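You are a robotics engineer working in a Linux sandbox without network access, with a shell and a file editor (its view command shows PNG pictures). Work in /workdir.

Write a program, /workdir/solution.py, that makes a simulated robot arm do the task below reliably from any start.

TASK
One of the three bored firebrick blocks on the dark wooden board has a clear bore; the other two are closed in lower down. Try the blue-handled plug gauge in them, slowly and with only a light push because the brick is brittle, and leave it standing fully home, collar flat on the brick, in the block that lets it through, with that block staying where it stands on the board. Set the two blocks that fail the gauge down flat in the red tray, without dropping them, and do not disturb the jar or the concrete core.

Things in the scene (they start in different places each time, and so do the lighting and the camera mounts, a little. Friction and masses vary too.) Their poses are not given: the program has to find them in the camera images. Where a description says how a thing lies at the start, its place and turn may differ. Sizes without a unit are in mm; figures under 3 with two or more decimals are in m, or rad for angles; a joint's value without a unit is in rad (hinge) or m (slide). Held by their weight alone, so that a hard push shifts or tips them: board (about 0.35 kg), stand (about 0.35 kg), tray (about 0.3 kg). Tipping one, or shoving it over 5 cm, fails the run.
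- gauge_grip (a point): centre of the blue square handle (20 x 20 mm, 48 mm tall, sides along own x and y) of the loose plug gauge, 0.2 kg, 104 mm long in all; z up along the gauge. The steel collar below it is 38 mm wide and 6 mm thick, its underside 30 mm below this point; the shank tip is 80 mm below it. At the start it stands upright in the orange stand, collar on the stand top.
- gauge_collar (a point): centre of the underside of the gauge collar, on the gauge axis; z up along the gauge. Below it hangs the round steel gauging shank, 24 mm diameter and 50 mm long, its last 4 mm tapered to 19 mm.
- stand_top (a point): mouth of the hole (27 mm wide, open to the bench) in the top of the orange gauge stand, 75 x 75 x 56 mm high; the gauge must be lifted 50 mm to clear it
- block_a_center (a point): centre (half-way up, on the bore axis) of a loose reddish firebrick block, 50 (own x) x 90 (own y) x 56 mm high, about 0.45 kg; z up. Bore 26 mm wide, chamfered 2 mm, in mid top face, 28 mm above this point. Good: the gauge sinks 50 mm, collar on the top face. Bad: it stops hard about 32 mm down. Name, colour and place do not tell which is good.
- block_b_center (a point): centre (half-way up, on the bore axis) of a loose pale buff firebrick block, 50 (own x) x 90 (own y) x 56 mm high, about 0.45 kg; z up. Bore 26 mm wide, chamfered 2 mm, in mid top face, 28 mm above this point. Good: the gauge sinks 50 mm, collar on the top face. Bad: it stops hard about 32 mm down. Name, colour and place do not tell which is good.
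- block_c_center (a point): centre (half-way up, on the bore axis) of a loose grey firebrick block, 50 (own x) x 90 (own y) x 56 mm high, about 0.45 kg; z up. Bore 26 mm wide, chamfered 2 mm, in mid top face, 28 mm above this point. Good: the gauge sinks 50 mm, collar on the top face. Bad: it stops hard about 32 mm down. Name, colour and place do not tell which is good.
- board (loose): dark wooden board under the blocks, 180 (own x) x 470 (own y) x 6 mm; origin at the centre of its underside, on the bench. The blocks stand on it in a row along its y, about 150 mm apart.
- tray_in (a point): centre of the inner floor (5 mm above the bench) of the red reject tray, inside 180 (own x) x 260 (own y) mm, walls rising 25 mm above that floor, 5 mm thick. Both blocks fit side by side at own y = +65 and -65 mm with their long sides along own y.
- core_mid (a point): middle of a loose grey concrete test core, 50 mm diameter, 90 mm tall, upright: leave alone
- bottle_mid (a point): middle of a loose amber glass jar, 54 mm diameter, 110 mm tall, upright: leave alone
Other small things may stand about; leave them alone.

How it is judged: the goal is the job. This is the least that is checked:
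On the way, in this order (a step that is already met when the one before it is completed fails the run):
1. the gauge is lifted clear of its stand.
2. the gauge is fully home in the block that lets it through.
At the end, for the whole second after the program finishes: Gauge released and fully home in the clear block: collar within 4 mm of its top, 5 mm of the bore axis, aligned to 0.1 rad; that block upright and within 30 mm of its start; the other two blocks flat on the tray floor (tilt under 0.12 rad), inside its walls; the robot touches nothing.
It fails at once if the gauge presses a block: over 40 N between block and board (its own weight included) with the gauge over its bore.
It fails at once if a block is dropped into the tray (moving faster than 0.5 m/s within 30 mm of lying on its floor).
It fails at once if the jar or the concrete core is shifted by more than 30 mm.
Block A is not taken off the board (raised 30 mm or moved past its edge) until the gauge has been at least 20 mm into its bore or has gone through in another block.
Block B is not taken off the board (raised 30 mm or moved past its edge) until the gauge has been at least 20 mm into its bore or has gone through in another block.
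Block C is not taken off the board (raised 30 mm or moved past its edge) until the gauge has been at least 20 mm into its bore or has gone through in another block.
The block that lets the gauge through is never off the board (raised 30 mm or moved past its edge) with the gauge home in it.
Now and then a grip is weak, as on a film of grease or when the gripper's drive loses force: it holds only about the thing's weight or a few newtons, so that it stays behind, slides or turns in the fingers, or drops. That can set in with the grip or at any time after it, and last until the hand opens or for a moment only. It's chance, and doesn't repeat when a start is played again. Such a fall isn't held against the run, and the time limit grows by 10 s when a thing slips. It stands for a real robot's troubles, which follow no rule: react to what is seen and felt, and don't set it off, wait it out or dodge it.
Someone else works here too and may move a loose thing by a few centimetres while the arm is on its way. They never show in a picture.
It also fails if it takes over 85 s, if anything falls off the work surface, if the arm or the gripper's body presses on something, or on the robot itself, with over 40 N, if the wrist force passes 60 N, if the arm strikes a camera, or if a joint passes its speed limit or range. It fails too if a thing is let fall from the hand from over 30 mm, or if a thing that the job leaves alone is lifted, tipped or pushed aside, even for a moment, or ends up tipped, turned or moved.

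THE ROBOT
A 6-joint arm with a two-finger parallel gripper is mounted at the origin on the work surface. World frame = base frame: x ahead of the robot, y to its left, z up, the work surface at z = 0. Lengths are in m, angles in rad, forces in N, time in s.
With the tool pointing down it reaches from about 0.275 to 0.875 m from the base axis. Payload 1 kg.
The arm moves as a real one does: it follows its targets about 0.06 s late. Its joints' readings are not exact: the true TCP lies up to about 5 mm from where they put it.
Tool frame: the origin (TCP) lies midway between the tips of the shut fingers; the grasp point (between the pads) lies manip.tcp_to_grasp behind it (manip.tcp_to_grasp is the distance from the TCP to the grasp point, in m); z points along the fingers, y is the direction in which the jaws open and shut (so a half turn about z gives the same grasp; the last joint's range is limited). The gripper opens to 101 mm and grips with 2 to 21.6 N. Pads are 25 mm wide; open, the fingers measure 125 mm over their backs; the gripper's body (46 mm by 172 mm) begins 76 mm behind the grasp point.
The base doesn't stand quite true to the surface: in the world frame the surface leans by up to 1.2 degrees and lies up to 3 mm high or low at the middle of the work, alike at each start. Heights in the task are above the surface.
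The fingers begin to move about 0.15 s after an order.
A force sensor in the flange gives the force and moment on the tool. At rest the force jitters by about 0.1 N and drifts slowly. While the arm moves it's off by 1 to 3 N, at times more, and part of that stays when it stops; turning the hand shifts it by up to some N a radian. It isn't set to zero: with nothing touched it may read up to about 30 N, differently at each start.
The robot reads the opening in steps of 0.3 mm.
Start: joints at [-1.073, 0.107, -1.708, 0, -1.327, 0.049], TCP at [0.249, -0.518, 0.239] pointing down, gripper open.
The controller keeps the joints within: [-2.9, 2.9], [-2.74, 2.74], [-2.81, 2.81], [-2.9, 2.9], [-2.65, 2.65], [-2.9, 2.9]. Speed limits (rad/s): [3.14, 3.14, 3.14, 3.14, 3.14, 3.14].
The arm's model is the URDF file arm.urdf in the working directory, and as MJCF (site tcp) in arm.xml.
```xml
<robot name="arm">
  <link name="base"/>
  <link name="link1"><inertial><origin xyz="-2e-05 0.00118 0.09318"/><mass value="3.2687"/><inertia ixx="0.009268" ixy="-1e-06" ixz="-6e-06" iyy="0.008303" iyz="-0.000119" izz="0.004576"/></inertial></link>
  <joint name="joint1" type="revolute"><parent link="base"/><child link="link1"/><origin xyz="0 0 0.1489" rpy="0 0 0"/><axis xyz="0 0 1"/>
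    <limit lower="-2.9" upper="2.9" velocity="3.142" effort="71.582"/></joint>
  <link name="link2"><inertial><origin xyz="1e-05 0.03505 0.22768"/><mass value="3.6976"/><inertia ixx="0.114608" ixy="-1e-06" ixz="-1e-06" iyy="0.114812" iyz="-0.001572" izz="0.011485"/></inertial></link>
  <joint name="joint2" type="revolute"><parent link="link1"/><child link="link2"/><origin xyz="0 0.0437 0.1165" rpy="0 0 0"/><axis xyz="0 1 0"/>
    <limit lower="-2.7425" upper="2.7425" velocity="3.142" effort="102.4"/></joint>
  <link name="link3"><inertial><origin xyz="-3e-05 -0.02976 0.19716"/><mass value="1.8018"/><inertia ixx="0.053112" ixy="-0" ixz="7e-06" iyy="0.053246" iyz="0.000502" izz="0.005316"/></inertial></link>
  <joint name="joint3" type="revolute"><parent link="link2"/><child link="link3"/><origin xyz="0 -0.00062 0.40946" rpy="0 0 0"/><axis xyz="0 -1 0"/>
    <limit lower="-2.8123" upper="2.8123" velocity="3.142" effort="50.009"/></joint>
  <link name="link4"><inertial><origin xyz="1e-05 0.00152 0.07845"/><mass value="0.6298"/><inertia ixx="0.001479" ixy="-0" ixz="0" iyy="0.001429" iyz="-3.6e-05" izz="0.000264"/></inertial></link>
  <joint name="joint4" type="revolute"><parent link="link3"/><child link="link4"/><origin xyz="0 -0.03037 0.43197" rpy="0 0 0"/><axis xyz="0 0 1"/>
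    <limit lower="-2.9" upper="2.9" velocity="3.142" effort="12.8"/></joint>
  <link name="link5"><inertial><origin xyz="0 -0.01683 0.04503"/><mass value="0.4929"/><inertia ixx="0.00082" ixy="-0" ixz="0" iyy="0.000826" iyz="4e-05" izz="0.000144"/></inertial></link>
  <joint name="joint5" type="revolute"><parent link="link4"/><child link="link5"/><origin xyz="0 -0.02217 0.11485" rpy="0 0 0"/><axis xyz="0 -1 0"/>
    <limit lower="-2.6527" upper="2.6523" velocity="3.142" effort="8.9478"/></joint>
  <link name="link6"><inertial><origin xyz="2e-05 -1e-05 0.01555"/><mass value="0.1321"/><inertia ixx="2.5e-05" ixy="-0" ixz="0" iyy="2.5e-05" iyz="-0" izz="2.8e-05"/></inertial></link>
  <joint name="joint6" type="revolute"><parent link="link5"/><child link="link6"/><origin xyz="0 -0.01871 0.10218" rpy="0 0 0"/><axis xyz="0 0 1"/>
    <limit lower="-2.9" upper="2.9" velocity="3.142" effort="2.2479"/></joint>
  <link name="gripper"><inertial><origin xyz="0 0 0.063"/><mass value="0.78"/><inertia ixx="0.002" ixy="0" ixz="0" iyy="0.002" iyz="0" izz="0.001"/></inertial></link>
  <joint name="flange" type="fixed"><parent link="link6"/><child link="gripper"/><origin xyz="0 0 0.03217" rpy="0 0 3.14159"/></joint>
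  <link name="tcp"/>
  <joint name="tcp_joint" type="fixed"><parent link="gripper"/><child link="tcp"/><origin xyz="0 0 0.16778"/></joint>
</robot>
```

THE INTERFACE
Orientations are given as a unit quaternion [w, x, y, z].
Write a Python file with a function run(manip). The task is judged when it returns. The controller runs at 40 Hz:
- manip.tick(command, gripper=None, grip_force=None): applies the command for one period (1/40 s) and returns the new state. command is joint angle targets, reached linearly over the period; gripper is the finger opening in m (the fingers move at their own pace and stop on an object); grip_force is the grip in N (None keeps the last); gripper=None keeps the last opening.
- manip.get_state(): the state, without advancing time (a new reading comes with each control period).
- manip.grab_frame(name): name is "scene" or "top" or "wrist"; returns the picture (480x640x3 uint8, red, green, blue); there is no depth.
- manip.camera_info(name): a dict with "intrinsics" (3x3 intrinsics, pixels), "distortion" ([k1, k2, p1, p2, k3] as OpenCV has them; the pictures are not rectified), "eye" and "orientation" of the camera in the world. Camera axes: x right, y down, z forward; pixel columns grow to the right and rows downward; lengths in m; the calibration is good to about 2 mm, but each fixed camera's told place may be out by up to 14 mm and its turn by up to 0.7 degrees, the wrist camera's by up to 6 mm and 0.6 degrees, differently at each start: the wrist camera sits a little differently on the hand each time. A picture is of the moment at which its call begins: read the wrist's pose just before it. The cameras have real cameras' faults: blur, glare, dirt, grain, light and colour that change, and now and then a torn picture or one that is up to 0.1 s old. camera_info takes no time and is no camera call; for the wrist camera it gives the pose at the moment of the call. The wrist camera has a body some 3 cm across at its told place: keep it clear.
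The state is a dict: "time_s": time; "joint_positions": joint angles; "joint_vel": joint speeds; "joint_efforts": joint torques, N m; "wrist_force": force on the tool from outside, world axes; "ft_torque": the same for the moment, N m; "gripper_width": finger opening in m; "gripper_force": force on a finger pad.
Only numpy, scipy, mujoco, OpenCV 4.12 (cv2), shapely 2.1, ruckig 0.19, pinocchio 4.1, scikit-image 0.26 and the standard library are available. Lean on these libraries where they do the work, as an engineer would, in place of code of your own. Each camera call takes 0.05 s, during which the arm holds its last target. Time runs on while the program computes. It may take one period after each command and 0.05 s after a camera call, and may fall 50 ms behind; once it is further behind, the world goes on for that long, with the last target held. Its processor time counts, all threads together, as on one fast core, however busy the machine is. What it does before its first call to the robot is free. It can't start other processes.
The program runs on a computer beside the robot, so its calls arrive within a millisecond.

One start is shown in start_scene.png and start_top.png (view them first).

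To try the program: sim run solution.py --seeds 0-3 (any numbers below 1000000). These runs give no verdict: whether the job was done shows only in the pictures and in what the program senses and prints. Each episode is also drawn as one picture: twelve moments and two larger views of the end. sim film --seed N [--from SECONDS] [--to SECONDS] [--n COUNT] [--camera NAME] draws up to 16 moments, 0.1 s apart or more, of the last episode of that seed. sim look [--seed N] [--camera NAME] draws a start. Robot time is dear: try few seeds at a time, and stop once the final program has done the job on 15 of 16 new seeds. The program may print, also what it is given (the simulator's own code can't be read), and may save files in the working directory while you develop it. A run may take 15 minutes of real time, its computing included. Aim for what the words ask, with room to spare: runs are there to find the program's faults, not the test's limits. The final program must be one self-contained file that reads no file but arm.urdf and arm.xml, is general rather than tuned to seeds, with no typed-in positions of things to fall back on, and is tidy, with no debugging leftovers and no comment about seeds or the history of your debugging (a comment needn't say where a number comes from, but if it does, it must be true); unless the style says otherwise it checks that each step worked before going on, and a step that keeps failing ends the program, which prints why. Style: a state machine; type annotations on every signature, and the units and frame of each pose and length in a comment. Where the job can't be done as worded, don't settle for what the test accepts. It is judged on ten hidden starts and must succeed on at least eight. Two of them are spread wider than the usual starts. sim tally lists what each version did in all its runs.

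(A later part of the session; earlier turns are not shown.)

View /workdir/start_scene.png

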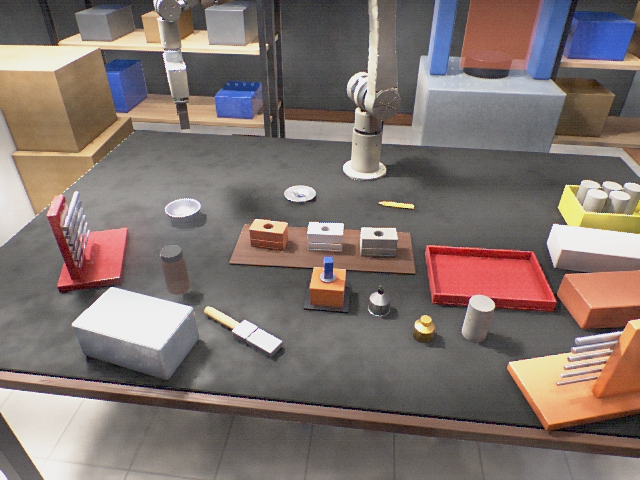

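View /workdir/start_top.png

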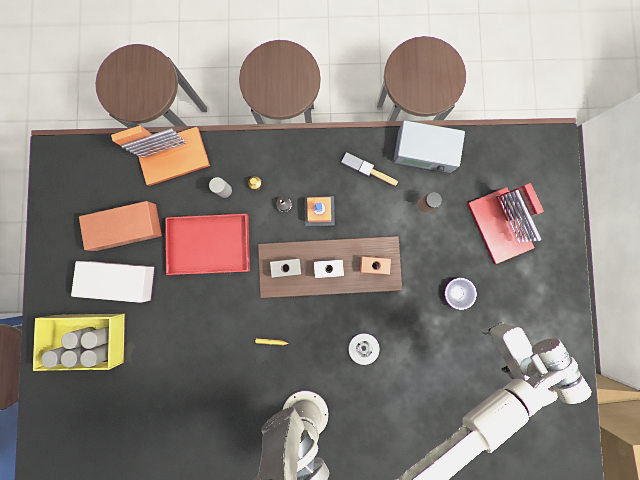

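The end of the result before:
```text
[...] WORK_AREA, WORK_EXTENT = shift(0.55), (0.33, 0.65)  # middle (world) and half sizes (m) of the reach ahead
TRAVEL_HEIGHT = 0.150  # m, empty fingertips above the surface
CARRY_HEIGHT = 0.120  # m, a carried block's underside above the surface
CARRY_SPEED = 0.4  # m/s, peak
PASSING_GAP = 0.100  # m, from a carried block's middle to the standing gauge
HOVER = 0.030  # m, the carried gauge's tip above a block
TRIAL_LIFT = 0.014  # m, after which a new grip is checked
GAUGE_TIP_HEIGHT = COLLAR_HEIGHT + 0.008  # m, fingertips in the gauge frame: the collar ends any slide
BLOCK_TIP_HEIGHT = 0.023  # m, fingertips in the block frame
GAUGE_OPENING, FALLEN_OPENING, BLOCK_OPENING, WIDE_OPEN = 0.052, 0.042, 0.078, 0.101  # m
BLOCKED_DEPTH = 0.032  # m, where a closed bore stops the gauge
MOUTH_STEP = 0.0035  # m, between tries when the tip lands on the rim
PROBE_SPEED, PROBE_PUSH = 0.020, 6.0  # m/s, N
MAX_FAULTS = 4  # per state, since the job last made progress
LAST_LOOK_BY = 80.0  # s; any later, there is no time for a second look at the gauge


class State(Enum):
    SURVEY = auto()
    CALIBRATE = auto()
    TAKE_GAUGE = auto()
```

```bash
cd /workdir && sed -n 700,1060p solution.py
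```

```bash
cd /workdir && sed -n 1060,1400p solution.py; cat dev/hook.py; cat dev/t10.py | head -40
```

```bash
cd /workdir && sed -n 308,397p solution.py; tail -30 data/r25.log
```

```text
    TAKE_GAUGE = auto()
    LIFT_GAUGE = auto()
    TRY_BORE = auto()
    CHECK_GAUGE = auto()
    FIND_GAUGE = auto()
    TAKE_FALLEN_GAUGE = auto()
    TAKE_BLOCK = auto()
    CARRY_BLOCK = auto()
    PLACE_BLOCK = auto()
    CHECK_TRAY = auto()
    FIND_BLOCK = auto()
    TAKE_FALLEN_BLOCK = auto()
    DONE = auto()


@dataclass(eq=False)
class Thing:
    name: str
    shape: Shape
    template: Template
    pose: Array  # own frame in the world, as last seen
    rest: float = 0.0  # m, its underside above the work surface

    @property
    def top(self) -> Array:
        """Pose of the middle of its top face."""
        return self.pose @ shift(z=self.template.level)


def distance(a: Array, b: Array) -> float:
    """Level distance (m) between two poses."""
    return float(np.linalg.norm(a[:2, 3] - b[:2, 3]))


def tilt(frame: Array) -> float:
    """Angle (rad) between a frame's z and its parent's."""
    return float(np.arccos(np.clip(frame[2, 2], -1, 1)))


def rolled(angle: float) -> Array:
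    """A block's frame after a turn (rad) about its long middle axis, in its frame before."""
    return pose((0, 0, BLOCK_HEIGHT / 2), (0, angle, 0)) @ shift(z=-BLOCK_HEIGHT / 2)


def footprint(frame: Array, width: float, length: float) -> Polygon:
    """A rectangle (m) centred in a frame, seen from above in that frame's parent."""
    return Polygon(apply(frame, corners(width, length, 0))[:, :2])


class Job:
    """The state machine: each state is a method that returns the next state or raises a Fault."""

    board: Thing
    tray: Thing
    stand: Thing
    holder: Thing  # the stand or block that the gauge was last put in
    block: Thing  # the block being taken to the tray

    def __init__(self, manip: Any) -> None:
        self.arm = Arm(manip)
        self.cameras = Cameras(self.arm)
        self.home = self.arm.target  # tool pose that leaves the fixed cameras' view clear
        self.surface = WORK_AREA  # pose of the work surface, z along its normal
        self.blocks: list[Thing] = []
        self.blocked: list[Thing] = []
        self.trayed: list[Thing] = []
        self.clear: Thing | None = None
        self.gauge = np.eye(4)  # world pose while it is out of the hand
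        self.felt_home = True  # whether it sank the full length of its shank in the holder
        self.in_hand = np.eye(4)  # pose of the held thing in the tool frame
        self.pads = shift(z=-manip.tcp_to_grasp)  # the grasp point, tool frame
        self.firm = True  # whether it has stayed as it was gripped
        self.lost_at = self.home  # tool pose when a thing was last lost
        self.faults: Counter[State] = Counter()

    def run(self) -> None:
        # State: its method, the state after a fault, the state after losing the thing in hand.
        table: dict[State, tuple[Callable[[], State], State, State]] = {
            State.SURVEY: (self.survey, State.SURVEY, State.SURVEY),
            State.CALIBRATE: (self.calibrate, State.SURVEY, State.SURVEY),
            State.TAKE_GAUGE: (self.take_gauge, State.TAKE_GAUGE, State.FIND_GAUGE),
            State.LIFT_GAUGE: (self.lift_gauge, State.TAKE_GAUGE, State.FIND_GAUGE),
            State.TRY_BORE: (self.try_bore, State.TRY_BORE, State.FIND_GAUGE),
            State.CHECK_GAUGE: (self.check_gauge, State.CHECK_GAUGE, State.FIND_GAUGE),
            State.FIND_GAUGE: (self.find_gauge, State.FIND_GAUGE, State.FIND_GAUGE),
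            State.TAKE_FALLEN_GAUGE: (self.take_fallen_gauge, State.FIND_GAUGE, State.FIND_GAUGE),
            State.TAKE_BLOCK: (self.take_block, State.TAKE_BLOCK, State.FIND_BLOCK),
            State.CARRY_BLOCK: (self.carry_block, State.CARRY_BLOCK, State.FIND_BLOCK),
            State.PLACE_BLOCK: (self.place_block, State.PLACE_BLOCK, State.FIND_BLOCK),
            State.CHECK_TRAY: (self.check_tray, State.CHECK_TRAY, State.FIND_BLOCK),
            State.FIND_BLOCK: (self.find_block, State.FIND_BLOCK, State.FIND_BLOCK),
            State.TAKE_FALLEN_BLOCK: (self.take_fallen_block, State.FIND_BLOCK, State.FIND_BLOCK),
        }
        state = State.SURVEY
        while state is not State.DONE:
            step, after_fault, after_loss = table[state]
            try:
                state = step()
            except Fault as fault:
                self.report(f"{state.name}: {fault}")
                self.faults[state] += 1
                if self.faults[state] >= MAX_FAULTS:
                    self.report(f"giving up: {state.name} keeps failing ({fault})")
                    return
                state = after_fault
                if isinstance(fault, Lost):
                    state, self.lost_at = after_loss, self.arm.target
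        self.report("done: the gauge is home and both closed blocks are in the tray")

    def report(self, text: str) -> None:
        print(f"{self.arm.state['time_s']:5.1f} s  {text}")

    # Helpers -----------------------------------------------------------------------------------

    @property
    def up(self) -> Array:
        """Unit normal of the work surface, world axes."""
        return self.surface[:3, 2]

    @property
    def slanting(self) -> bool:
        """Whether the held thing's axis is well off the fingers'."""
        return tilt(self.in_hand @ DOWN) > 0.4

    def height(self, frame: Array) -> float:
        """Height (m) of a pose above the work surface."""
        return float((frame[:3, 3] - self.surface[:3, 3]) @ self.up)

    def level(self, frame: Array, height: float) -> Array:
        """A pose with the same place and heading, upright at a height (m) above the work surface."""
        local = inverse(self.surface) @ frame
        return self.surface @ shift(local[0, 3], local[1, 3], height, yaw_of(local))

    def rise(self, height: float = TRAVEL_HEIGHT, speed: float = 0.4) -> None:
        """Raise the TCP straight up to at least a height (m) above the work surface."""
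        climb = height - self.height(self.arm.target)
        if climb > 0.002:
            self.arm.move(pose(climb * self.up) @ self.arm.target, speed)

    def hover(self, frame: Array, height: float, ways: int = 2) -> None:
        """Bring the empty hand over a pose, the TCP at a height (m) and the tool's x along the pose's y,
        or at the easiest of `ways` even turns from that.
        """
        self.rise()
        self.arm.move(self.arm.easiest([self.level(frame, height) @ shift(yaw=np.pi / 2 + 2 * np.pi * k / ways) @ DOWN
                                        for k in range(ways)]))

    def sight(self, view: View, thing: Thing, freedom: Freedom = ON_SURFACE) -> Fit | None:
        """Look for a thing within a few centimetres of where it was last seen."""
        cell = 0.003 if thing is self.tray else 0.0015
        matches = view.search(thing.template, self.level(thing.pose, thing.rest), (0.06, 0.06), cell, 0.5, count=4)
        fits = [(score, view.refine(thing.shape, guess, freedom)) for score, guess in matches]
        _, fit = max(fits, key=lambda pair: 2 * pair[0] + pair[1].support)
        return fit if fit.support > GOOD_SUPPORT and len(fit.points) >= 35 else None

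    def locate(self, view: View, thing: Thing) -> None:
        fit = self.sight(view, thing, ON_SURFACE if thing.rest == BOARD_SIZE[2] else NEAR_SURFACE)
        if fit is None:
            raise Fault(f"cannot see the {thing.name}")
        thing.pose = self.level(fit.pose, thing.rest)

    def close_on(self, grasp: Array, target: Array, shape: Shape, width: float, opening: float) -> None:
        """Advance to a tool pose and grip a thing `width` (m) wide that lies at the pose `target`."""
        self.arm.move(grasp @ shift(z=-0.06), 0.3)
        self.arm.move(grasp, 0.12, bump=8.0)
        found = self.arm.grip(0.0)
        if not width - 0.004 < found < width + 0.010:
            self.arm.grip(opening)
            raise Fault(f"the fingers closed to {found * 1000:.0f} mm instead of {width * 1000:.0f}")
        self.arm.held_width = width
        self.in_hand, self.firm = inverse(grasp) @ target, True
        self.note_grip(self.cameras.view(settle=0.0), shape)

    def note_grip(self, view: View, shape: Shape) -> None:
        """See where the closing jaws have put the held thing."""
        guesses = [view.tool @ shift(x, y) @ self.in_hand
                   for x in (0, -0.0015, 0.0015) for y in (0, -0.0015, 0.0015, -0.003, 0.003, -0.0045, 0.0045)]
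        fit = view.best_fit(shape, guesses, self.between_pads(JUST_GRIPPED), (4, 3, 2))
        if fit.support > 0.5:
            self.in_hand = inverse(view.tool) @ fit.pose

    def between_pads(self, sigma: tuple[float, ...]) -> Freedom:
        return Freedom(sigma, inverse(self.in_hand) @ self.pads)

    def swung(self, view: View, angle: float) -> Array:
        """World pose of the held thing if it had swung about the jaws' axis by an angle (rad)."""
        return view.tool @ self.pads @ pose(turn=(0, angle, 0)) @ inverse(self.pads) @ self.in_hand

    def check_grip(self, view: View, shape: Shape, pushed: bool = False) -> None:
        """See whether the held thing has slid or swung in the fingers, and follow it if so.
        It can have slid upwards only if it has been pushed against something.
        """
        freedom = self.between_pads(SLIPPING)
        fit = view.refine(shape, view.tool @ self.in_hand, freedom, (8, 5, 3, 2))
        if fit.support < 0.7:
            guesses = [self.swung(view, angle) @ shift(z=slide)
                       for slide in np.arange(-0.024, 0.013 if pushed else 0.001, 0.006)
                       for angle in (0, -0.12, 0.12, -0.25, 0.25)]
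            rough = [view.refine(shape, guess, freedom, (8, 4)) for guess in guesses]
            rough.sort(key=lambda one: -one.support)
            far = view.best_fit(shape, [one.pose for one in rough[:4]], freedom, (3, 2))
            fit = far if far.support > fit.support + 0.12 else fit
        change = inverse(view.tool @ self.in_hand) @ fit.pose
        slid = abs(change[2, 3]) if pushed else max(0.0, -change[2, 3])
        before, after = (view.project(apply(inverse(view.camera) @ frame, shape.edges[:, :3]))
                         for frame in (view.tool @ self.in_hand, fit.pose))
        shows = np.linalg.norm(after - before, axis=1).max() > 7  # pixels; smaller changes are noise in depth
        # Highlights can mimic a small slide, so a grip that has been renewed is allowed more.
        play = 0.009 if self.faults[State.LIFT_GAUGE] + self.faults[State.TAKE_BLOCK] else 0.004  # m
        if fit.support > 0.5 and shows and (slid > play or tilt(change) > 20 * play):
            self.in_hand, self.firm = inverse(view.tool) @ fit.pose, False
            self.report(f"the held thing has moved {slid * 1000:.0f} mm and {tilt(change):.2f} rad in the fingers")

    def trial_lift(self, shape: Shape, opening: float) -> None:
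        """Lift the held thing a little; if it does not come along firmly, put it back and let go."""
        try:
            self.arm.move(pose(TRIAL_LIFT * self.up) @ self.arm.target, 0.06)
            self.check_grip(self.cameras.view(), shape)
            if not self.firm:
                self.arm.press(self.up, TRIAL_LIFT, 0.03, PROBE_PUSH)
                raise Fault("the grip is weak")
        except Fault:
            self.arm.grip(opening)
            raise

    # Finding things ----------------------------------------------------------------------------

    def survey(self) -> State:
        """Find everything roughly with a fixed camera, changing cameras after a failure."""
        self.arm.move(self.home)
        view = self.cameras.view(("top", "scene")[(self.faults[State.SURVEY] + self.faults[State.CALIBRATE]) % 2])

        def find(name: str, shape: Shape, template: Template, cell: float) -> Thing:
            score, found = view.search(template, WORK_AREA, WORK_EXTENT, cell)[0]
            if score < 0.52:
                raise Fault(f"cannot find the {name}")
            return Thing(name, shape, template, view.refine(shape, found, NEAR_SURFACE, (3, 2)).pose)

        def blocks_on(board: Array) -> list[tuple[float, Array]]:
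            return view.search(BLOCK_TOP, board @ shift(z=BOARD_SIZE[2]), (0.09, 0.235), 0.003, count=3, apart=0.07)

        self.tray = find("tray", TRAY, TRAY_TOP, 0.005)
        self.stand = self.holder = find("stand", STAND, STAND_TOP, 0.004)
        boards = view.search(BOARD_TOP, WORK_AREA, WORK_EXTENT, 0.005, count=5, apart=0.08)
        _, board, matches = max(((score, found, blocks_on(found)) for score, found in boards),
                                key=lambda option: option[0] + 2 * option[2][-1][0])
        if matches[-1][0] < 0.40:
            raise Fault("cannot find a board with three blocks on it")
        self.board = Thing("board", BOARD, BOARD_TOP, view.refine(BOARD, board, NEAR_SURFACE, (3, 2)).pose)
        row = sorted((found for _, found in matches), key=lambda found: distance(found, self.tray.pose))
        self.blocks = [Thing(f"{name} block", BLOCK, BLOCK_TOP, found, BOARD_SIZE[2])
                       for name, found in zip(("first", "middle", "last"), row)]
        return State.CALIBRATE

    def calibrate(self) -> State:
        """Measure the wrist camera's mount and the surface's lean from views a quarter turn apart."""
        things = {thing.name: thing for thing in [*self.blocks, self.stand]}
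        surveyed = {name: thing.pose[:3, 3] for name, thing in things.items()}
        middle = self.board.pose.copy()
        middle[:3, 3] += 0.2 * (self.stand.pose[:3, 3] - middle[:3, 3])
        sightings = []
        stops = ((middle @ shift(yaw=np.pi / 2), 0.27, 2), (middle, 0.27, 2), (self.stand.pose, 0.16, 4))
        for spot, height, ways in stops:
            self.hover(spot, height, ways)
            view = self.cameras.view()
            for thing in things.values():
                fit = self.sight(view, thing, NEAR_SURFACE) if view.shows(thing.top[:3, 3]) else None
                if fit is not None:
                    thing.pose = fit.pose
                    sightings.append(Sighting(view, thing.name, thing.rest, fit))
        while any(a.name == b.name and abs(wrap(yaw_of(a.view.tool) - yaw_of(b.view.tool))) > 1
                  for a, b in combinations(sightings, 2)):
            mount, surface, poses, misfits = adjust_mount(sightings, self.cameras.mount, self.surface)
            if misfits.max() < 0.9:
                break
            del sightings[misfits.argmax()]
        else:
            raise Fault("the wrist camera's views do not agree")
        self.cameras.mount, self.surface = mount, surface
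        for name, found in poses.items():
            things[name].pose = found
        survey_error = np.median([found[:3, 3] - surveyed[name] for name, found in poses.items()], axis=0)
        for thing in (self.board, self.tray):
            thing.pose = self.level(pose(survey_error) @ thing.pose, 0.0)
        return State.TAKE_GAUGE

    # The gauge ---------------------------------------------------------------------------------

    def gauge_in(self, view: View, holder: Thing, least_merit: float = 1.0) -> Array | None:
        """Pose of the gauge if it stands in a holder: home, or stopped short and free to lean.
        A close call goes to what was felt when it was put in.
        """
        cases = [(0.0, 0.002, SEATED), (SHANK_LENGTH - BLOCKED_DEPTH, 0.005, ON_ITS_TIP)]
        best, best_merit = None, least_merit
        for proud, play, freedom in cases[:1] if holder is self.stand else cases:
            collar = holder.top @ shift(z=proud)
            score, found = view.search(HANDLE_TOP, collar, (play, play), 0.0008)[0]
            found = inverse(collar) @ found
            if proud:
                lean = np.cross((0, 0, 1), found[:3, 3]) / (SHANK_LENGTH + GAUGE_TOP)
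                found = freedom.pivot @ pose(turn=lean) @ inverse(freedom.pivot) @ shift(yaw=yaw_of(found))
            fit = view.refine(GAUGE_HEAD, collar @ found, freedom)
            merit = score + fit.support + 0.15 * (holder is self.holder and self.felt_home == (proud == 0))
            if merit > best_merit:
                best, best_merit = fit.pose, merit
        return best

    def see_standing_gauge(self) -> None:
        """Look at the gauge in its holder and note its pose. A look from one side shows its height;
        each failure changes the side, which moves any glare off it.
        """
        self.arm.tick(opening=GAUGE_OPENING)
        doubts = self.faults[State.TAKE_GAUGE] + self.faults[State.CHECK_GAUGE]
        height = self.height(self.holder.top) + GAUGE_TOP + 0.05
        self.rise(height)
        spot = self.level(self.holder.pose, height) @ shift(yaw=yaw_of(self.arm.target) - yaw_of(self.holder.pose))
        aside = (0.0, 0.07, -0.11)[(doubts + (self.holder is not self.stand)) % 3]  # m, along the jaws
        self.arm.move(spot @ shift(-0.01, aside) @ DOWN)
        view = self.cameras.view()
        self.locate(view, self.holder)
        covered = view.match_edges(MOUTH, self.holder.pose, 3).support < 0.5
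        found = self.gauge_in(view, self.holder, 0.8 if covered else 1.0)
        if found is None:
            raise (Lost if doubts > 1 else Fault)(f"cannot see the gauge in the {self.holder.name}")
        self.gauge = found

    def take_gauge(self) -> State:
        self.see_standing_gauge()
        grasp = self.arm.easiest([self.gauge @ shift(z=GAUGE_TIP_HEIGHT, yaw=k * np.pi / 2) @ DOWN for k in range(4)])
        self.close_on(grasp, self.gauge, HELD_HEAD, HANDLE_WIDTH, GAUGE_OPENING)
        return State.LIFT_GAUGE

    def lift_gauge(self) -> State:
        self.trial_lift(HELD_HEAD, GAUGE_OPENING)
        return State.TRY_BORE

    def raise_gauge(self) -> None:
        """Draw the held gauge straight up until its tip is clear above the blocks."""
        climb = BOARD_SIZE[2] + BLOCK_HEIGHT + HOVER + SHANK_LENGTH - self.height(self.arm.target @ self.in_hand)
        self.rise(self.height(self.arm.target) + climb, 0.12)

    def tool_over(self, block: Thing, gap: float) -> Array:
        """Tool pose that holds the gauge upright with its tip `gap` (m) above a block's bore."""
        collar, to_tool = block.top @ shift(z=SHANK_LENGTH + gap), inverse(self.in_hand)
        if not self.slanting:
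            first = yaw_of(self.arm.target) - yaw_of(collar @ to_tool)
            yaws = first + np.arange(4) * np.pi / 2
        else:  # a slanting hand leans along the row or towards the base, where nothing tall stands
            inward = np.arctan2(-collar[1, 3], -collar[0, 3]) - yaw_of(collar)
            yaws = inward + np.array([0, 0.8, -0.8, 1.6, -1.6]) - np.arctan2(-to_tool[1, 2], -to_tool[0, 2])
        return self.arm.easiest([collar @ shift(yaw=yaw) @ to_tool for yaw in yaws])

    def aim_at(self, block: Thing) -> None:
        """Bring the gauge near a block and see both the bore and the shank's end in one picture."""
        self.raise_gauge()
        if tilt(self.arm.target @ self.in_hand) > 0.5:
            self.arm.move(self.tool_over(block, 0.08), 0.3)
        over = self.tool_over(block, HOVER)
        setback = (-0.020 if self.slanting else 0.030) + 0.010 * self.faults[State.TRY_BORE]
        self.arm.move(pose(-setback * unit(over[:3, 0] * (1, 1, 0))) @ over, CARRY_SPEED)
        view = self.cameras.view()
```

```text
        view = self.cameras.view()
        self.check_grip(view, HELD_GAUGE)
        end = view.best_fit(SHANK_END, [self.swung(view, angle) for angle in (0, -0.035, 0.035, -0.07, 0.07)],
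                            self.between_pads(SWINGING), (4, 3, 2))
        if end.support > 0.65:
            self.in_hand = inverse(view.tool) @ end.pose
        view.screens += [carried(solid, self.in_hand) for solid in GAUGE_SOLIDS]
        self.locate(view, block)

    def depth_in(self, block: Thing) -> float:
        """How far (m) the held gauge's tip is below a block's top."""
        return SHANK_LENGTH + self.height(block.top) - self.height(self.arm.tool @ self.in_hand)

    def try_bore(self) -> State:
        """Ease the gauge into the nearest untried bore and judge the bore by the depth reached."""
        untried = [self.clear] if self.clear else [block for block in self.blocks if block not in self.blocked]
        block = min(untried, key=lambda one: distance(one.pose, self.arm.target @ self.in_hand))
        self.aim_at(block)
        entry = self.tool_over(block, 0.006)
        ahead, across = unit(entry[:3, 0] * (1, 1, 0)), entry[:3, 1]
        for nudge in (0 * ahead, ahead, -ahead, across, -across):
            self.arm.move(pose(MOUTH_STEP * nudge) @ entry, 0.08, bump=8.0)
            self.arm.press(self.up, SHANK_LENGTH + 0.016, PROBE_SPEED, PROBE_PUSH)
            if self.depth_in(block) > 0.008:
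                break
        else:
            raise Fault(f"the gauge does not find the mouth of the {block.name}")
        self.holder = block
        self.check_grip(self.cameras.view(), HELD_HEAD, pushed=True)
        depth = self.depth_in(block)
        self.felt_home = depth > (BLOCKED_DEPTH + SHANK_LENGTH) / 2
        self.report(f"the gauge stops {depth * 1000:.0f} mm down in the {block.name}")
        if depth < BLOCKED_DEPTH - 0.010:
            raise Fault("the gauge jams near the mouth")
        if abs(depth - BLOCKED_DEPTH) < 0.006 and self.firm and not self.slanting:
            self.reject(block)
            return State.LIFT_GAUGE
        self.arm.grip(GAUGE_OPENING)
        return State.CHECK_GAUGE

    def reject(self, block: Thing) -> None:
        """Note a closed bore; if that leaves no clear one, doubt the verdicts and start over."""
        if block not in self.blocked:
            self.blocked.append(block)
        if block is self.clear or len(self.blocked) == len(self.blocks):
            self.blocked.clear()
            raise Fault("no bore seems to let the gauge through")

    def check_gauge(self) -> State:
        """Judge by sight whether the released gauge stands home; also the last check of the job."""
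        self.see_standing_gauge()
        if self.height(self.gauge) - self.height(self.holder.top) > 0.004:
            self.report(f"the gauge stands proud of the {self.holder.name}")
            self.reject(self.holder)
            return State.TAKE_GAUGE
        self.clear = self.holder
        self.faults.clear()
        return self.next_block() if len(self.trayed) < 2 else State.DONE

    def search_view(self, failures: int) -> tuple[View, Array, tuple[float, float]]:
        """A view in which to search for a lost thing, with the middle and half sizes (m) of the area:
        the wrist camera's or, after an odd number of failures, the top camera's.
        """
        area = self.level(self.lost_at, 0.0)
        if failures % 2:
            self.rise(self.height(self.home))
            self.arm.move(self.home)
            return self.cameras.view("top"), area, (0.28, 0.28)
        self.hover(area, 0.26 + 0.02 * failures, 4)
        return self.cameras.view(), area, (0.18, 0.18)

    def find_gauge(self) -> State:
        """Look for a lost gauge: first in the holes it may have dropped into, then lying about."""
        self.arm.grip(BLOCK_OPENING)
        view, area, extent = self.search_view(self.faults[State.FIND_GAUGE])
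        score, fallen = view.search(FALLEN_GAUGE_TOP, area, extent, 0.002 if view.tool is not None else 0.003)[0]
        for holder in [self.stand, *self.blocks]:
            if view.tool is not None and view.shows(holder.top[:3, 3]) and self.gauge_in(view, holder) is not None:
                self.holder = holder
                return State.TAKE_GAUGE if holder is self.stand else State.CHECK_GAUGE
        if score < 0.45:
            raise Fault("cannot find the gauge")
        self.gauge = fallen
        return State.TAKE_FALLEN_GAUGE

    def clearance(self, tool: Array, opening: float) -> float:
        """Rough gap (m) from the hand at a tool pose to the blocks and the stand."""
        back = opening / 2 + 0.012
        sections = ((0.007, back, 0.0), (0.012, back, -0.022), (0.012, back + 0.012, -0.045),
                    (0.014, back + 0.02, -0.07), (0.023, 0.086, -0.087))  # m, tool frame: half x, half y, z
        outline = [(x * half_x, y * half_y, z)
                   for x in (-1, 1) for y in np.linspace(-1, 1, 5) for half_x, half_y, z in sections]
        gaps = []
        for thing in [self.stand, *self.blocks]:
            width, length, height = STAND_SIZE if thing is self.stand else BLOCK_SIZE
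            solid = centred_solid(width, length, -height, height)
            gaps.append((apply(inverse(thing.pose) @ tool, outline) @ solid[:, :3].T - solid[:, 3]).max(axis=1).min())
        return float(min(gaps))

    def take_fallen_gauge(self) -> State:
        """Grip a lying gauge at a slant, so that the hand can turn it upright and still clear the blocks."""
        self.arm.tick(opening=FALLEN_OPENING)
        self.hover(self.gauge @ shift(0.02, yaw=np.pi / 2), TRAVEL_HEIGHT)
        view = self.cameras.view()
        on_board = footprint(self.board.pose, *BOARD_SIZE[:2]).contains(Point(self.gauge[:2, 3]))
        ground = self.level(self.gauge, BOARD_SIZE[2] * on_board)
        score, ground = view.search(FALLEN_GAUGE_TOP, ground, (0.06, 0.06), 0.0015)[0]
        guesses = [ground @ pose((0, 0, COLLAR_RADIUS), (0, np.pi / 2 - slope, 0)) @ shift(yaw=roll)
                   for slope in (0.15, -0.19) for roll in np.arange(4) * np.pi / 8]
        fit = view.best_fit(GAUGE, guesses, LYING, (8, 6, 4, 3, 2))
        if score < 0.42 or fit.support < 0.5:
            self.faults[State.FIND_GAUGE] += 1
            raise Fault("cannot make out how the gauge lies")
        axis = fit.pose[:3, 2]
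        jaws = unit(np.cross(self.up, axis))
        unrolled = fit.pose.copy()
        unrolled[:3, :3] = np.column_stack([np.cross(jaws, axis), jaws, axis])
        grasps = [unrolled @ pose((0, 0, along), (0, -slant, 0)) @ DOWN @ inverse(self.pads)
                  for slant in (0.9, 1.1) for along in (0.030, 0.040)]
        grasp = max(grasps, key=lambda one: min(0.008, self.clearance(one, FALLEN_OPENING)))
        # Half a turn puts the camera on the shank's side, from where it will see the tip and the bore.
        self.turn_to([grasp @ shift(z=-0.11, yaw=np.pi), grasp @ shift(z=-0.11)])
        self.close_on(self.arm.target @ shift(z=0.11), fit.pose, GAUGE, HANDLE_WIDTH, FALLEN_OPENING)
        self.rise(0.20, 0.2)
        self.faults[State.FIND_GAUGE] = 0
        return State.TRY_BORE

    def turn_to(self, goals: Sequence[Array]) -> None:
        """Move to the first of some tool poses that can be reached, if need be turning the long way round."""
        start = self.arm.target
        for goal in goals:
            turn = wrap(yaw_of(goal) - yaw_of(start))
            for via in (start, start @ shift(yaw=np.sign(turn) * (np.pi - abs(turn) / 2))):
                if self.arm.can_reach([via, goal]):
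                    self.arm.move(via)
                    self.arm.move(goal)
                    return
        raise Fault("a pose is out of the arm's reach")

    # The closed blocks -------------------------------------------------------------------------

    def next_block(self) -> State:
        waiting = [block for block in self.blocks if block is not self.clear and block not in self.trayed]
        if not waiting:
            return State.CHECK_GAUGE if self.arm.state["time_s"] < LAST_LOOK_BY else State.DONE
        self.block = waiting[0]
        return State.TAKE_BLOCK

    def take_block(self) -> State:
        block = self.block
        self.arm.tick(opening=BLOCK_OPENING)
        self.hover(block.pose, TRAVEL_HEIGHT + 0.02 * self.faults[State.TAKE_BLOCK])
        view = self.cameras.view()
        undisturbed = block.rest == BOARD_SIZE[2]
        fit = self.sight(view, block) if undisturbed else view.refine(BLOCK, block.pose, PROPPED, (8, 6, 4, 3, 2))
        if fit is None or fit.support < GOOD_SUPPORT:
            raise Lost(f"cannot see the {block.name}")
        block.pose = fit.pose
        tips = BLOCK_TIP_HEIGHT + (0.0 if undisturbed else 0.010)  # higher, in case a tray wall is beside it
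        grasp = self.arm.easiest([block.pose @ shift(z=tips, yaw=side * np.pi / 2) @ DOWN for side in (1, -1)])
        self.close_on(grasp, block.pose, BLOCK, BLOCK_SIZE[0], BLOCK_OPENING)
        self.trial_lift(BLOCK, BLOCK_OPENING)
        return State.CARRY_BLOCK

    def tool_holding(self, frame: Array) -> Array:
        """Tool pose that holds the block at a pose, or half a turn from it."""
        return self.arm.easiest([frame @ shift(yaw=yaw) @ inverse(self.in_hand) for yaw in (0, np.pi)])

    def raise_block(self) -> None:
        self.rise(self.height(self.arm.target) + CARRY_HEIGHT - self.height(self.arm.target @ self.in_hand), 0.25)

    def carry_block(self) -> State:
        """Bring the block towards the tray, round the standing gauge and never over it."""
        self.raise_block()
        start = self.arm.target @ self.in_hand
        route = LineString([start[:2, 3], self.tray.pose[:2, 3]])
        if route.distance(Point(self.gauge[:2, 3])) < 0.9 * PASSING_GAP:
            ahead = unit(self.tray.pose[:3, 3] - self.gauge[:3, 3]) * (1, 1, 0)
            beside = np.cross(self.up, ahead)
            beside *= -np.sign(beside @ self.gauge[:3, 3])
            for along in (-0.07, 0.07):
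                spot = start.copy()
                spot[:3, 3] = self.gauge[:3, 3] + PASSING_GAP * beside + along * ahead
                self.arm.move(self.tool_holding(self.level(spot, CARRY_HEIGHT)), CARRY_SPEED)
        return State.PLACE_BLOCK

    def free_slot(self, forward: float) -> Array | None:
        """A pose on the tray floor (tray frame) clear of the blocks there, trying y's sign `forward` first."""
        taken = [footprint(inverse(self.tray.pose) @ block.pose, *BLOCK_SIZE[:2]) for block in self.trayed]
        for y in np.outer((TRAY_SLOT, TRAY_SLOT + 0.01), (forward, -forward)).flat:
            slot = shift(y=y, z=TRAY_WALL)
            if all(footprint(slot, *BLOCK_SIZE[:2]).distance(other) > 0.012 for other in taken):
                return slot
        return None

    def locate_tray(self, view: View) -> None:
        """Update the tray's pose, and with it the poses of the blocks put in it."""
        before = self.tray.pose
        self.locate(view, self.tray)
        for block in self.trayed:
            block.pose = self.tray.pose @ inverse(before) @ block.pose

    def place_block(self) -> State:
        """Lower the block onto the tray floor by touch and let go."""
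        self.raise_block()
        over = self.tool_holding(self.level(self.tray.pose, CARRY_HEIGHT))
        forward = float(np.copysign(1, over[:3, 0] @ self.tray.pose[:3, 1]))
        if not self.slanting:
            self.arm.move(pose(0.04 * forward * self.tray.pose[:3, 1]) @ over, CARRY_SPEED)
            view = self.cameras.view()
            self.check_grip(view, BLOCK)
            view.screens += [carried(solid, self.in_hand) for solid in BLOCK.solids]
            self.locate_tray(view)
        slot = self.free_slot(forward)
        if slot is None:
            raise Fault("no room in the tray")
        goal = self.tray.pose @ slot
        self.arm.move(self.tool_holding(goal @ shift(z=0.08)), CARRY_SPEED)
        self.arm.move(self.tool_holding(goal @ shift(z=0.010)), 0.14, bump=8.0)
        self.arm.press(self.up, 0.024, 0.025, 7.5)
        if self.height(self.arm.tool @ self.in_hand) > TRAY_WALL + 0.016:
            raise Fault("the block stopped above the tray floor")
        self.arm.grip(WIDE_OPEN if self.slanting else BLOCK_OPENING)
        self.block.pose, self.block.rest = goal, TRAY_WALL
        self.trayed.append(self.block)
        return State.CHECK_TRAY

    def lies_in_tray(self, found: Array) -> bool:
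        """Whether a block at a pose lies flat on the tray floor, inside the walls."""
        local = inverse(self.tray.pose) @ found
        floor = footprint(np.eye(4), TRAY_SIZE[0], TRAY_SIZE[1])
        return tilt(local) < 0.08 and local[2, 3] < 0.016 and floor.contains(footprint(local, *BLOCK_SIZE[:2]))

    def check_tray(self) -> State:
        """Confirm by sight that every block put in the tray lies flat there, the right way up."""
        self.hover(self.tray.pose, 0.18 + 0.03 * self.faults[State.CHECK_TRAY])
        view = self.cameras.view()
        self.locate_tray(view)
        for block in self.trayed:
            fit = self.sight(view, block, NEAR_SURFACE)
            if fit is None or not self.lies_in_tray(fit.pose) or face_seen(view, fit.pose) is not MOUTH:
                self.trayed.remove(block)
                self.block = block
                raise Lost(f"the {block.name} does not lie upright in the tray")
            block.pose = fit.pose
        if len(self.trayed) == 1 and self.free_slot(1.0) is None:
            self.block = self.trayed.pop()
            return State.TAKE_BLOCK
        self.faults.clear()
        return self.next_block()

    def find_block(self) -> State:
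        """Look for a lost block: on a bored face or on its side, flat or propped on something."""
        block = self.block
        self.arm.grip(WIDE_OPEN)
        view, area, extent = self.search_view(self.faults[State.FIND_BLOCK])
        if view.tool is not None and view.shows(self.tray.top[:3, 3]):
            with suppress(Fault):
                self.locate_tray(view)
        others = [other.pose for other in self.blocks if other is not block]
        props = [pose((0, 0, lift), turn) for lift, turn in (
            (0, (0, 0, 0)), (0.012, (0.3, 0, 0)), (0.012, (-0.3, 0, 0)), (0.01, (0, 0.4, 0)), (0.01, (0, -0.4, 0)))]
        on_side = shift(z=(BLOCK_SIZE[0] - BLOCK_HEIGHT) / 2) @ rolled(np.pi / 2)
        candidates = []
        # A bored face also matches the plain outline of a side, so a match with a bore gets a bonus.
        for template, attitude, bonus in ((BLOCK_TOP, np.eye(4), 0.3), (BLOCK_SIDE, on_side, 0.0)):
            top = shift(z=template.level)
            for score, found in view.search(template, area @ shift(z=0.008), extent, 0.002, count=5, apart=0.03):
                if score > 0.56 and all(distance(found, other) > 0.045 for other in others):
                    guesses = [found @ top @ prop @ inverse(top) @ attitude for prop in props]
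                    fit = view.best_fit(BLOCK, guesses, PROPPED, (8, 5, 3, 2))
                    candidates.append((2 * score + bonus + fit.support * (len(fit.points) > 70), fit.pose))
        merit, found = max(candidates, key=lambda pair: pair[0], default=(0.0, block.pose))
        if merit < 1.95:
            raise Fault("cannot find the block")
        block.pose, block.rest = found, self.height(found)
        if view.tool is None or tilt(found) > np.pi / 4:
            view = self.face_block()
        if face_seen(view, block.pose) is RECESS:
            block.pose = block.pose @ rolled(np.pi)
        self.faults[State.FIND_BLOCK] = 0
        if tilt(block.pose) > np.pi / 4:
            return State.TAKE_FALLEN_BLOCK
        if not self.lies_in_tray(block.pose):
            return State.TAKE_BLOCK
        self.trayed.append(block)
        return State.CHECK_TRAY

    def face_block(self) -> View:
        """Take a closer look at one of the found block's bored faces, and call that its top for now."""
        block = self.block
        middle = block.pose @ shift(z=BLOCK_HEIGHT / 2)
        if tilt(block.pose) > np.pi / 4 and block.pose[:3, 2] @ (self.tray.pose[:3, 3] - middle[:3, 3]) < 0:
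            block.pose = block.pose @ rolled(np.pi)
        spot = pose(middle[:3, 3] + 0.17 * block.pose[:3, 2], (0, 0, np.arctan2(-block.pose[0, 1], block.pose[1, 1])))
        self.hover(spot, TRAVEL_HEIGHT)
        view = self.cameras.view()
        reaches = (16, 10, 6, 4, 3, 2) if tilt(block.pose) < np.pi / 4 else (6, 4, 3, 2)
        fit = view.refine(BLOCK, block.pose, PROPPED, reaches)
        if fit.support < 0.45:
            raise Fault("cannot make out how the block lies")
        block.pose = fit.pose
        return view

    def take_fallen_block(self) -> State:
        """Grip a toppled block by its ends, at a slant from which the hand can roll it a quarter turn."""
        block = self.block
        upward = inverse(block.pose)[:3, :3] @ self.up
        quarters = round(np.arctan2(upward[0], upward[2]) / (np.pi / 2))
        side = np.sign(quarters)
        goal = block.pose @ rolled((quarters - side) * np.pi / 2)  # the frame to be set down upright
        slant = goal @ pose((0, 0, BLOCK_HEIGHT / 2), (0, side * 0.96, 0)) @ shift(z=0.018)
        # If the wrist allows, the camera is on the hand's high side here and the hand then leans towards the base.
        grasp = slant @ shift(yaw=np.pi * (side < 0)) @ DOWN @ inverse(self.pads)
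        self.turn_to([grasp @ shift(z=-0.14), grasp @ shift(z=-0.14, yaw=np.pi)])
        self.close_on(self.arm.target @ shift(z=0.14), goal, BLOCK, BLOCK_SIZE[1], WIDE_OPEN)
        self.rise(CARRY_HEIGHT + 0.05, 0.2)
        upright = self.level(self.tray.pose, CARRY_HEIGHT)
        upright[:2, 3] = goal[:2, 3]
        tools = [upright @ shift(yaw=yaw) @ inverse(self.in_hand) for yaw in (0, np.pi)]
        self.turn_to(sorted(tools, key=lambda tool: -tool[:3, 2] @ self.tray.pose[:3, 3]))
        return State.CARRY_BLOCK


def run(manip: Any) -> None:
    Job(manip).run()


# ---- development instrumentation ----
import pickle as _pk, time as _t, os as _os
DROP=None
_V=[];_job=[None];_L=[]
_view=Cameras.view
def _v(self,*a,**k):
    v=_view(self,*a,**k);_V.append(dict(v=v,t=self.arm.state['time_s'],cam=v.camera.copy(),fits=[],H=_job[0].in_hand.copy(),st=_job[0].cur));return v
Cameras.view=_v
def _log(txt): _L.append(f"{_job[0].arm.state['time_s']:5.1f}   {txt}")
def _f(P): return f"{(P[:3,3]*1e3).round(1)} {np.degrees(turn_of(P)).round(1)}"
_sight=Job.sight
def _s(self,view,thing,*a):
    f=_sight(self,view,thing,*a)
    if f is None:_log(f'sight {thing.name} NONE')
    else:_V[-1]['fits'].append(f.pixels);_log(f"sight {thing.name} {f.support:.2f} n={len(f.points)} moved {distance(f.pose,thing.pose)*1e3:.1f}")
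    return f
Job.sight=_s
_bf=View.best_fit
def _b(self,*a):
    f=_bf(self,*a);_V[-1]['fits'].append(f.pixels);_log(f'best_fit {f.support:.2f} n={len(f.points)} {_f(inverse(a[1][0])@f.pose)}');return f
View.best_fit=_b
_rf=View.refine
def _r(self,sh,g,sig,*a):
    f=_rf(self,sh,g,sig,*a)
    if sig.sigma is JUST_GRIPPED or (sig.sigma is SLIPPING and a==((8,5,3,2),)) or sig is SEATED or sig is ON_ITS_TIP:_V[-1]['fits'].append(f.pixels);_log(f'{ {id(JUST_GRIPPED):"ref",id(SLIPPING):"held",id(SEATED.sigma):"seated"}.get(id(sig.sigma),"proud")} {f.support:.2f} n={len(f.points)} {_f(inverse(g)@f.pose)}')
    return f
View.refine=_r
_se=View.search
def _s2(self,t,*a,**k):
    r=_se(self,t,*a,**k)
    if t is HANDLE_TOP or t is FALLEN_GAUGE_TOP or _job[0].cur=='find_block':_log(f'search {[round(x[0],2) for x in r]} {_f(r[0][1])}')
    return r
View.search=_s2
_sr=face_seen
def face_seen(v,b):
    _log('recess %.2f mouth %.2f'%tuple(v.match_edges(s,b,3).support for s in (RECESS,MOUTH)));return _sr(v,b)
_cal=adjust_mount
def adjust_mount(s,m,su):
    r=_cal(s,m,su);_log(f'cal mount {_f(inverse(m)@r[0])} surf {_f(r[1])} {r[3].round(2)}');return r
_press=Arm.press
def _p(self,*a):
    r=_press(self,*a);_log(f'press {r} h={_job[0].height(self.tool@_job[0].in_hand)*1e3:.1f}');return r
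Arm.press=_p
for _n in [s.name.lower() for s in State if s is not State.DONE]:
    def _w(fn,n):
        def g(self):
            self.cur=n;self.t0=self.arm.state['time_s'];self.n[n]+=1;_log(n.upper());return fn(self)
        return g
    setattr(Job,_n,_w(getattr(Job,_n),_n))
_rep=Job.report
def _rp(self,t):_log('** '+t);_rep(self,t)
Job.report=_rp
class _M:
    def __init__(s,m):s.m=m;s.tcp_to_grasp=m.tcp_to_grasp;s.get_state=m.get_state;s.grab_frame=m.grab_frame;s.camera_info=m.camera_info;s.ph=0;s.T=[]
    def tick(s,q,g=None,f=None):
        j=_job[0]
        if DROP and j and j.cur==DROP[0] and j.n[j.cur]==DROP[1] and s.ph==0 and j.arm.state['time_s']>j.t0+DROP[2]:
            s.ph=1;s.k=0;g=j.arm.opening+.008;_log('INJECTED DROP')
        elif s.ph==1:
            s.k+=1
            if s.k==10:g=0.;s.ph=2
        r=s.m.tick(q,g,f);s.T.append(np.r_[r['time_s'],r['wrist_force'],r['gripper_width'],r['gripper_force'],q,r['joint_positions']]);return r
def run(manip):
    _V.clear();_L.clear();_job[0]=None
    m=_M(manip);j=Job(m);_job[0]=j;j.cur='';j.n=Counter()
    try:j.run()
    finally:
        k=0
        while _os.path.exists(f'data/r{k}.pkl'):k+=1
        open(f'data/r{k}.log','w').write('\n'.join(_L)+'\n')
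        _pk.dump(([dict(img=d['v'].image.astype(np.uint8),K=d['v'].intrinsics,tool=d['v'].tool,**{a:d[a] for a in ('t','cam','fits','H','st')}) for d in _V],np.array(m.T)),open(f'data/r{k}.pkl','wb'))
        print('record',k)
import sys,pickle,types,time;sys.path.insert(0,'.')
from solution import *
for k in [0]:
  V,T=pickle.load(open(f'data/r{k}.pkl','rb'));s=''
  j=Job.__new__(Job);j.pads=shift(z=-.0115);msg=[];j.report=msg.append;prev=None;held=False
  for d in V:
    w=T[np.abs(T[:,0]-d['t']).argmin(),4];f=T[np.abs(T[:,0]-d['t']).argmin(),5]
    if d['tool'] is None or f<1 or 'fallen' in d['st'] or tilt(d['H']@DOWN)>.4:held=False;continue
    v=View(d['img'].astype(np.float32),d['K'],d['cam'],d['tool'],hand_solids(w));sh=BLOCK if w>.04 else HELD_HEAD
    if not held:
      j.in_hand=d['H'];t0=time.process_time();j.note_grip(v,sh);dt=time.process_time()-t0;held=True
      s+=f"\n   {d['t']:.0f}{'B' if w>.04 else 'G'} ref {(j.in_hand-d['H'])[:2,3].dot(1e3).round(1)} {v.match_edges(sh,v.tool@j.in_hand,2).support:.2f} {dt:.2f}s:"
    else:
      q=v.refine(sh,v.tool@j.in_hand,j.between_pads(SLIPPING),(8,5,3,2));z=(inverse(v.tool@j.in_hand)@q.pose)[2,3]*1e3
      j.check_grip(v,sh,d['st']=='try_bore');s+=f" {z:.1f}/{q.support:.2f}"+(' <'+msg.pop()[25:44]+'>' if msg else '')
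  print(k,s)
```

```text
        slope = np.linalg.norm(profile[:, 2:] - profile[:, :-2], axis=2) / 2
        drift = np.linalg.norm(ahead - behind, axis=2)[:, 2:-2] / 4
        left, centre, right = slope[:, :-2], slope[:, 1:-1], slope[:, 2:]
        is_edge = (centre >= left) & (centre > right) & (centre > 2.5) & (centre > 2 * drift)
        merit = is_edge * np.sqrt(centre) * np.exp(-0.5 * (steps[2:-2] / (0.8 * reach)) ** 2)
        rows = np.flatnonzero(is_edge.any(axis=1))
        best = merit[rows].argmax(axis=1)
        a, b, c = left[rows, best], centre[rows, best], right[rows, best]
        offset = best - reach + 0.5 * (a - c) / (a - 2 * b + c)
        return Fit(guess, float(np.sum(np.abs(offset) < 1.3) / len(edges)), edges[rows, :3],
                   pixels[rows] + offset[:, None] * across[rows], across[rows])

    def misfit(self, fit: Fit, in_camera: Array) -> Array:
        """Distances (pixels) of the matched edges from the model at a pose in the camera frame."""
        return np.sum((self.project(apply(in_camera, fit.points)) - fit.pixels) * fit.normals, axis=1)

    def refine(self, shape: Shape, guess: Array, freedom: Freedom, reaches: Sequence[int] = (6, 4, 3, 2)) -> Fit:
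        """Pull a shape's pose onto the picture's edges by robust Gauss-Newton steps."""
        sigma, to_camera = np.array(freedom.sigma), inverse(self.camera)
        pivot, back = guess @ freedom.pivot, inverse(freedom.pivot)

        def moved(by: Array) -> Array:
            return pivot @ pose(by[:3], by[3:]) @ back

        change = np.zeros(6)
        for reach in reaches:
            fit = self.match_edges(shape, moved(change), reach)
            if len(fit.points) < 12:
                return fit
            probes = change + np.vstack([np.zeros(6), 1e-5 * np.eye(6)])
            errors = [self.misfit(fit, to_camera @ moved(by)) for by in probes]
            jacobian = (np.array(errors[1:]) - errors[0]).T / 1e-5
            step = np.zeros(6)
            for _ in range(4):
                weight = 0.3 / (1 + ((errors[0] + jacobian @ step) / (0.35 * reach)) ** 2)
                step = -np.linalg.solve((jacobian.T * weight) @ jacobian + np.diag(sigma ** -2),
                                        jacobian.T @ (weight * errors[0]) + change / sigma ** 2)
            change += step
        return self.match_edges(shape, moved(change), 2)

    def best_fit(self, shape: Shape, guesses: Sequence[Array], freedom: Freedom,
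                 reaches: Sequence[int] = (6, 4, 3, 2)) -> Fit:
        return max((self.refine(shape, guess, freedom, reaches) for guess in guesses), key=lambda fit: fit.support)

    def shows(self, point: Array) -> bool:
        """Whether a point (m, world) lies well inside the picture."""
        pixel = self.project(apply(inverse(self.camera), [point]))[0]
        return bool(np.all((pixel > 45) & (pixel < np.array(self.image.shape[1::-1]) - 45)))

    def search(self, template: Template, around: Array, extent: tuple[float, float], cell: float,
               yaw_range: float = np.pi, count: int = 1, apart: float = 0.006) -> list[tuple[float, Array]]:
        """Best (score, pose) matches within `extent` (m, x and y) and `yaw_range` (rad) of a pose.

        The picture is laid flat on the template's level with cells of side `cell` (m); matches are
        at least `apart` (m) from one another.
        """
        plane = around @ shift(z=template.level)
        eye = apply(inverse(plane), self.camera[:3, 3])
        radius = np.linalg.norm(template.edges[:, :2], axis=1).max()
        stride = min(0.14, 1.8 * cell / radius)
        limit = min(yaw_range, template.period / 2)
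        yaws = np.linspace(-limit, limit, 2 * int(limit / stride + 0.5) + 1)

        def cells(samples: Array, yaw: float) -> Array:
            points = apply(shift(z=-template.level, yaw=yaw), samples[:, :3])
            flat = eye[:2] + (points[:, :2] - eye[:2]) * eye[2] / (eye[2] - points[:, 2:])
            return np.rint(flat / cell).astype(int)

        layouts = []
        for yaw in yaws:
            heading = np.arctan2(template.edges[:, 4], template.edges[:, 3]) + yaw
            layout = [(int(k), at, 1 / len(heading)) for k, at in
                      zip(np.rint(heading / np.pi * 8) % 8, cells(template.edges, yaw))]
            for colour, spots in template.colours.items():
                layout += [(colour, at, 0.35 / len(spots)) for at in cells(spots, yaw)]
            layouts.append(layout)
        margin = int(max(np.abs([at for _, at, _ in layout]).max() for layout in layouts)) + 2
        half = np.ceil(np.array(extent) / cell).astype(int)
        origin = -(half + margin) * cell
        to_camera = (inverse(self.camera) @ plane @ shift(*origin))[:3, [0, 1, 3]] * (cell, cell, 1)
        flat = cv2.warpPerspective(self.image, self.intrinsics @ to_camera, tuple(2 * (half + margin) + 1),
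                                   flags=cv2.INTER_LINEAR | cv2.WARP_INVERSE_MAP, borderMode=cv2.BORDER_REPLICATE)
        maps = feature_maps(flat, cell, list(template.colours))
        columns, rows = 2 * half + 1
        scores = np.zeros((len(yaws), rows, columns), np.float32)
        for score, layout in zip(scores, layouts):
            for key, (x, y), weight in layout:
                window = maps[key][margin + y:margin + y + rows, margin + x:margin + x + columns]
                cv2.scaleAdd(window, weight, score, score)
        best = scores.max(axis=0) / (1 + 0.35 * len(template.colours))
 52.4   search [0.81, 0.75, 0.72, 0.7] [438.1 216.1   2.8] [ 0.7  0.1 -2.5]
 52.4   sight tray 1.00 n=184 moved 0.4
 52.4   search [0.79, 0.48, 0.45, 0.42, 0.41] [435.2 151.9  10. ] [ 1.000e-01 -1.100e+00  1.775e+02]
 52.4   best_fit 0.86 n=131 [-2.1  0.9  1.1] [0.6 1.5 0.3]
 52.4   search [0.66, 0.64, 0.6, 0.5, 0.49] [435.2 151.9  10. ] [-1.000e-01  1.100e+00 -1.784e+02]
 52.4   best_fit 0.75 n=78 [-17.2   3.1  -7. ] [ 3.5 22.3  1.6]
 52.4   best_fit 0.83 n=124 [-11.2  -2.7   5.4] [  0.  -16.5   0.4]
 52.4   best_fit 0.74 n=106 [-12.5  -2.1  -0.3] [-0.2  1.2 -0.4]
 52.4   recess 0.00 mouth 0.00
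 52.4   CHECK_TRAY
 53.2   sight tray 1.00 n=184 moved 0.4
 53.2   sight middle block 0.82 n=103 moved 1.6
 53.2   recess 0.00 mouth 0.00
 53.2   ** CHECK_TRAY: the middle block does not lie upright in the tray
 53.2   FIND_BLOCK
 54.2   search [0.77, 0.73, 0.72, 0.69] [437.9 213.    2.7] [ 0.7  0.1 -2.4]
 54.2   sight tray 1.00 n=184 moved 1.0
 54.2   search [0.78, 0.48, 0.43, 0.42, 0.41] [434.9 151.9  10. ] [ 1.000e-01 -1.100e+00  1.775e+02]
 54.2   best_fit 0.86 n=130 [-2.1  1.5  1.1] [1.  1.6 0.4]
 54.2   search [0.69, 0.64, 0.61, 0.49, 0.49] [434.8 149.9  10. ] [ 1.000e-01 -1.100e+00  1.775e+02]
 54.2   best_fit 0.76 n=78 [-15.2  -1.6  -6.8] [-0.1 21.5 -0.9]
 54.2   best_fit 0.76 n=108 [-21.4   2.5  -0.2] [-0.3  6.8 -1. ]
 54.2   best_fit 0.74 n=121 [-12.5   6.   -0.2] [-0.   1.3 10.3]
 54.2   recess 0.00 mouth 0.00
 54.2   CHECK_TRAY
 54.9   sight tray 1.00 n=184 moved 0.7
 54.9   sight middle block 0.82 n=103 moved 1.8
 54.9   recess 0.00 mouth 0.05
 54.9   ** CHECK_TRAY: the middle block does not lie upright in the tray
 54.9   ** giving up: CHECK_TRAY keeps failing (the middle block does not lie upright in the tray)
```

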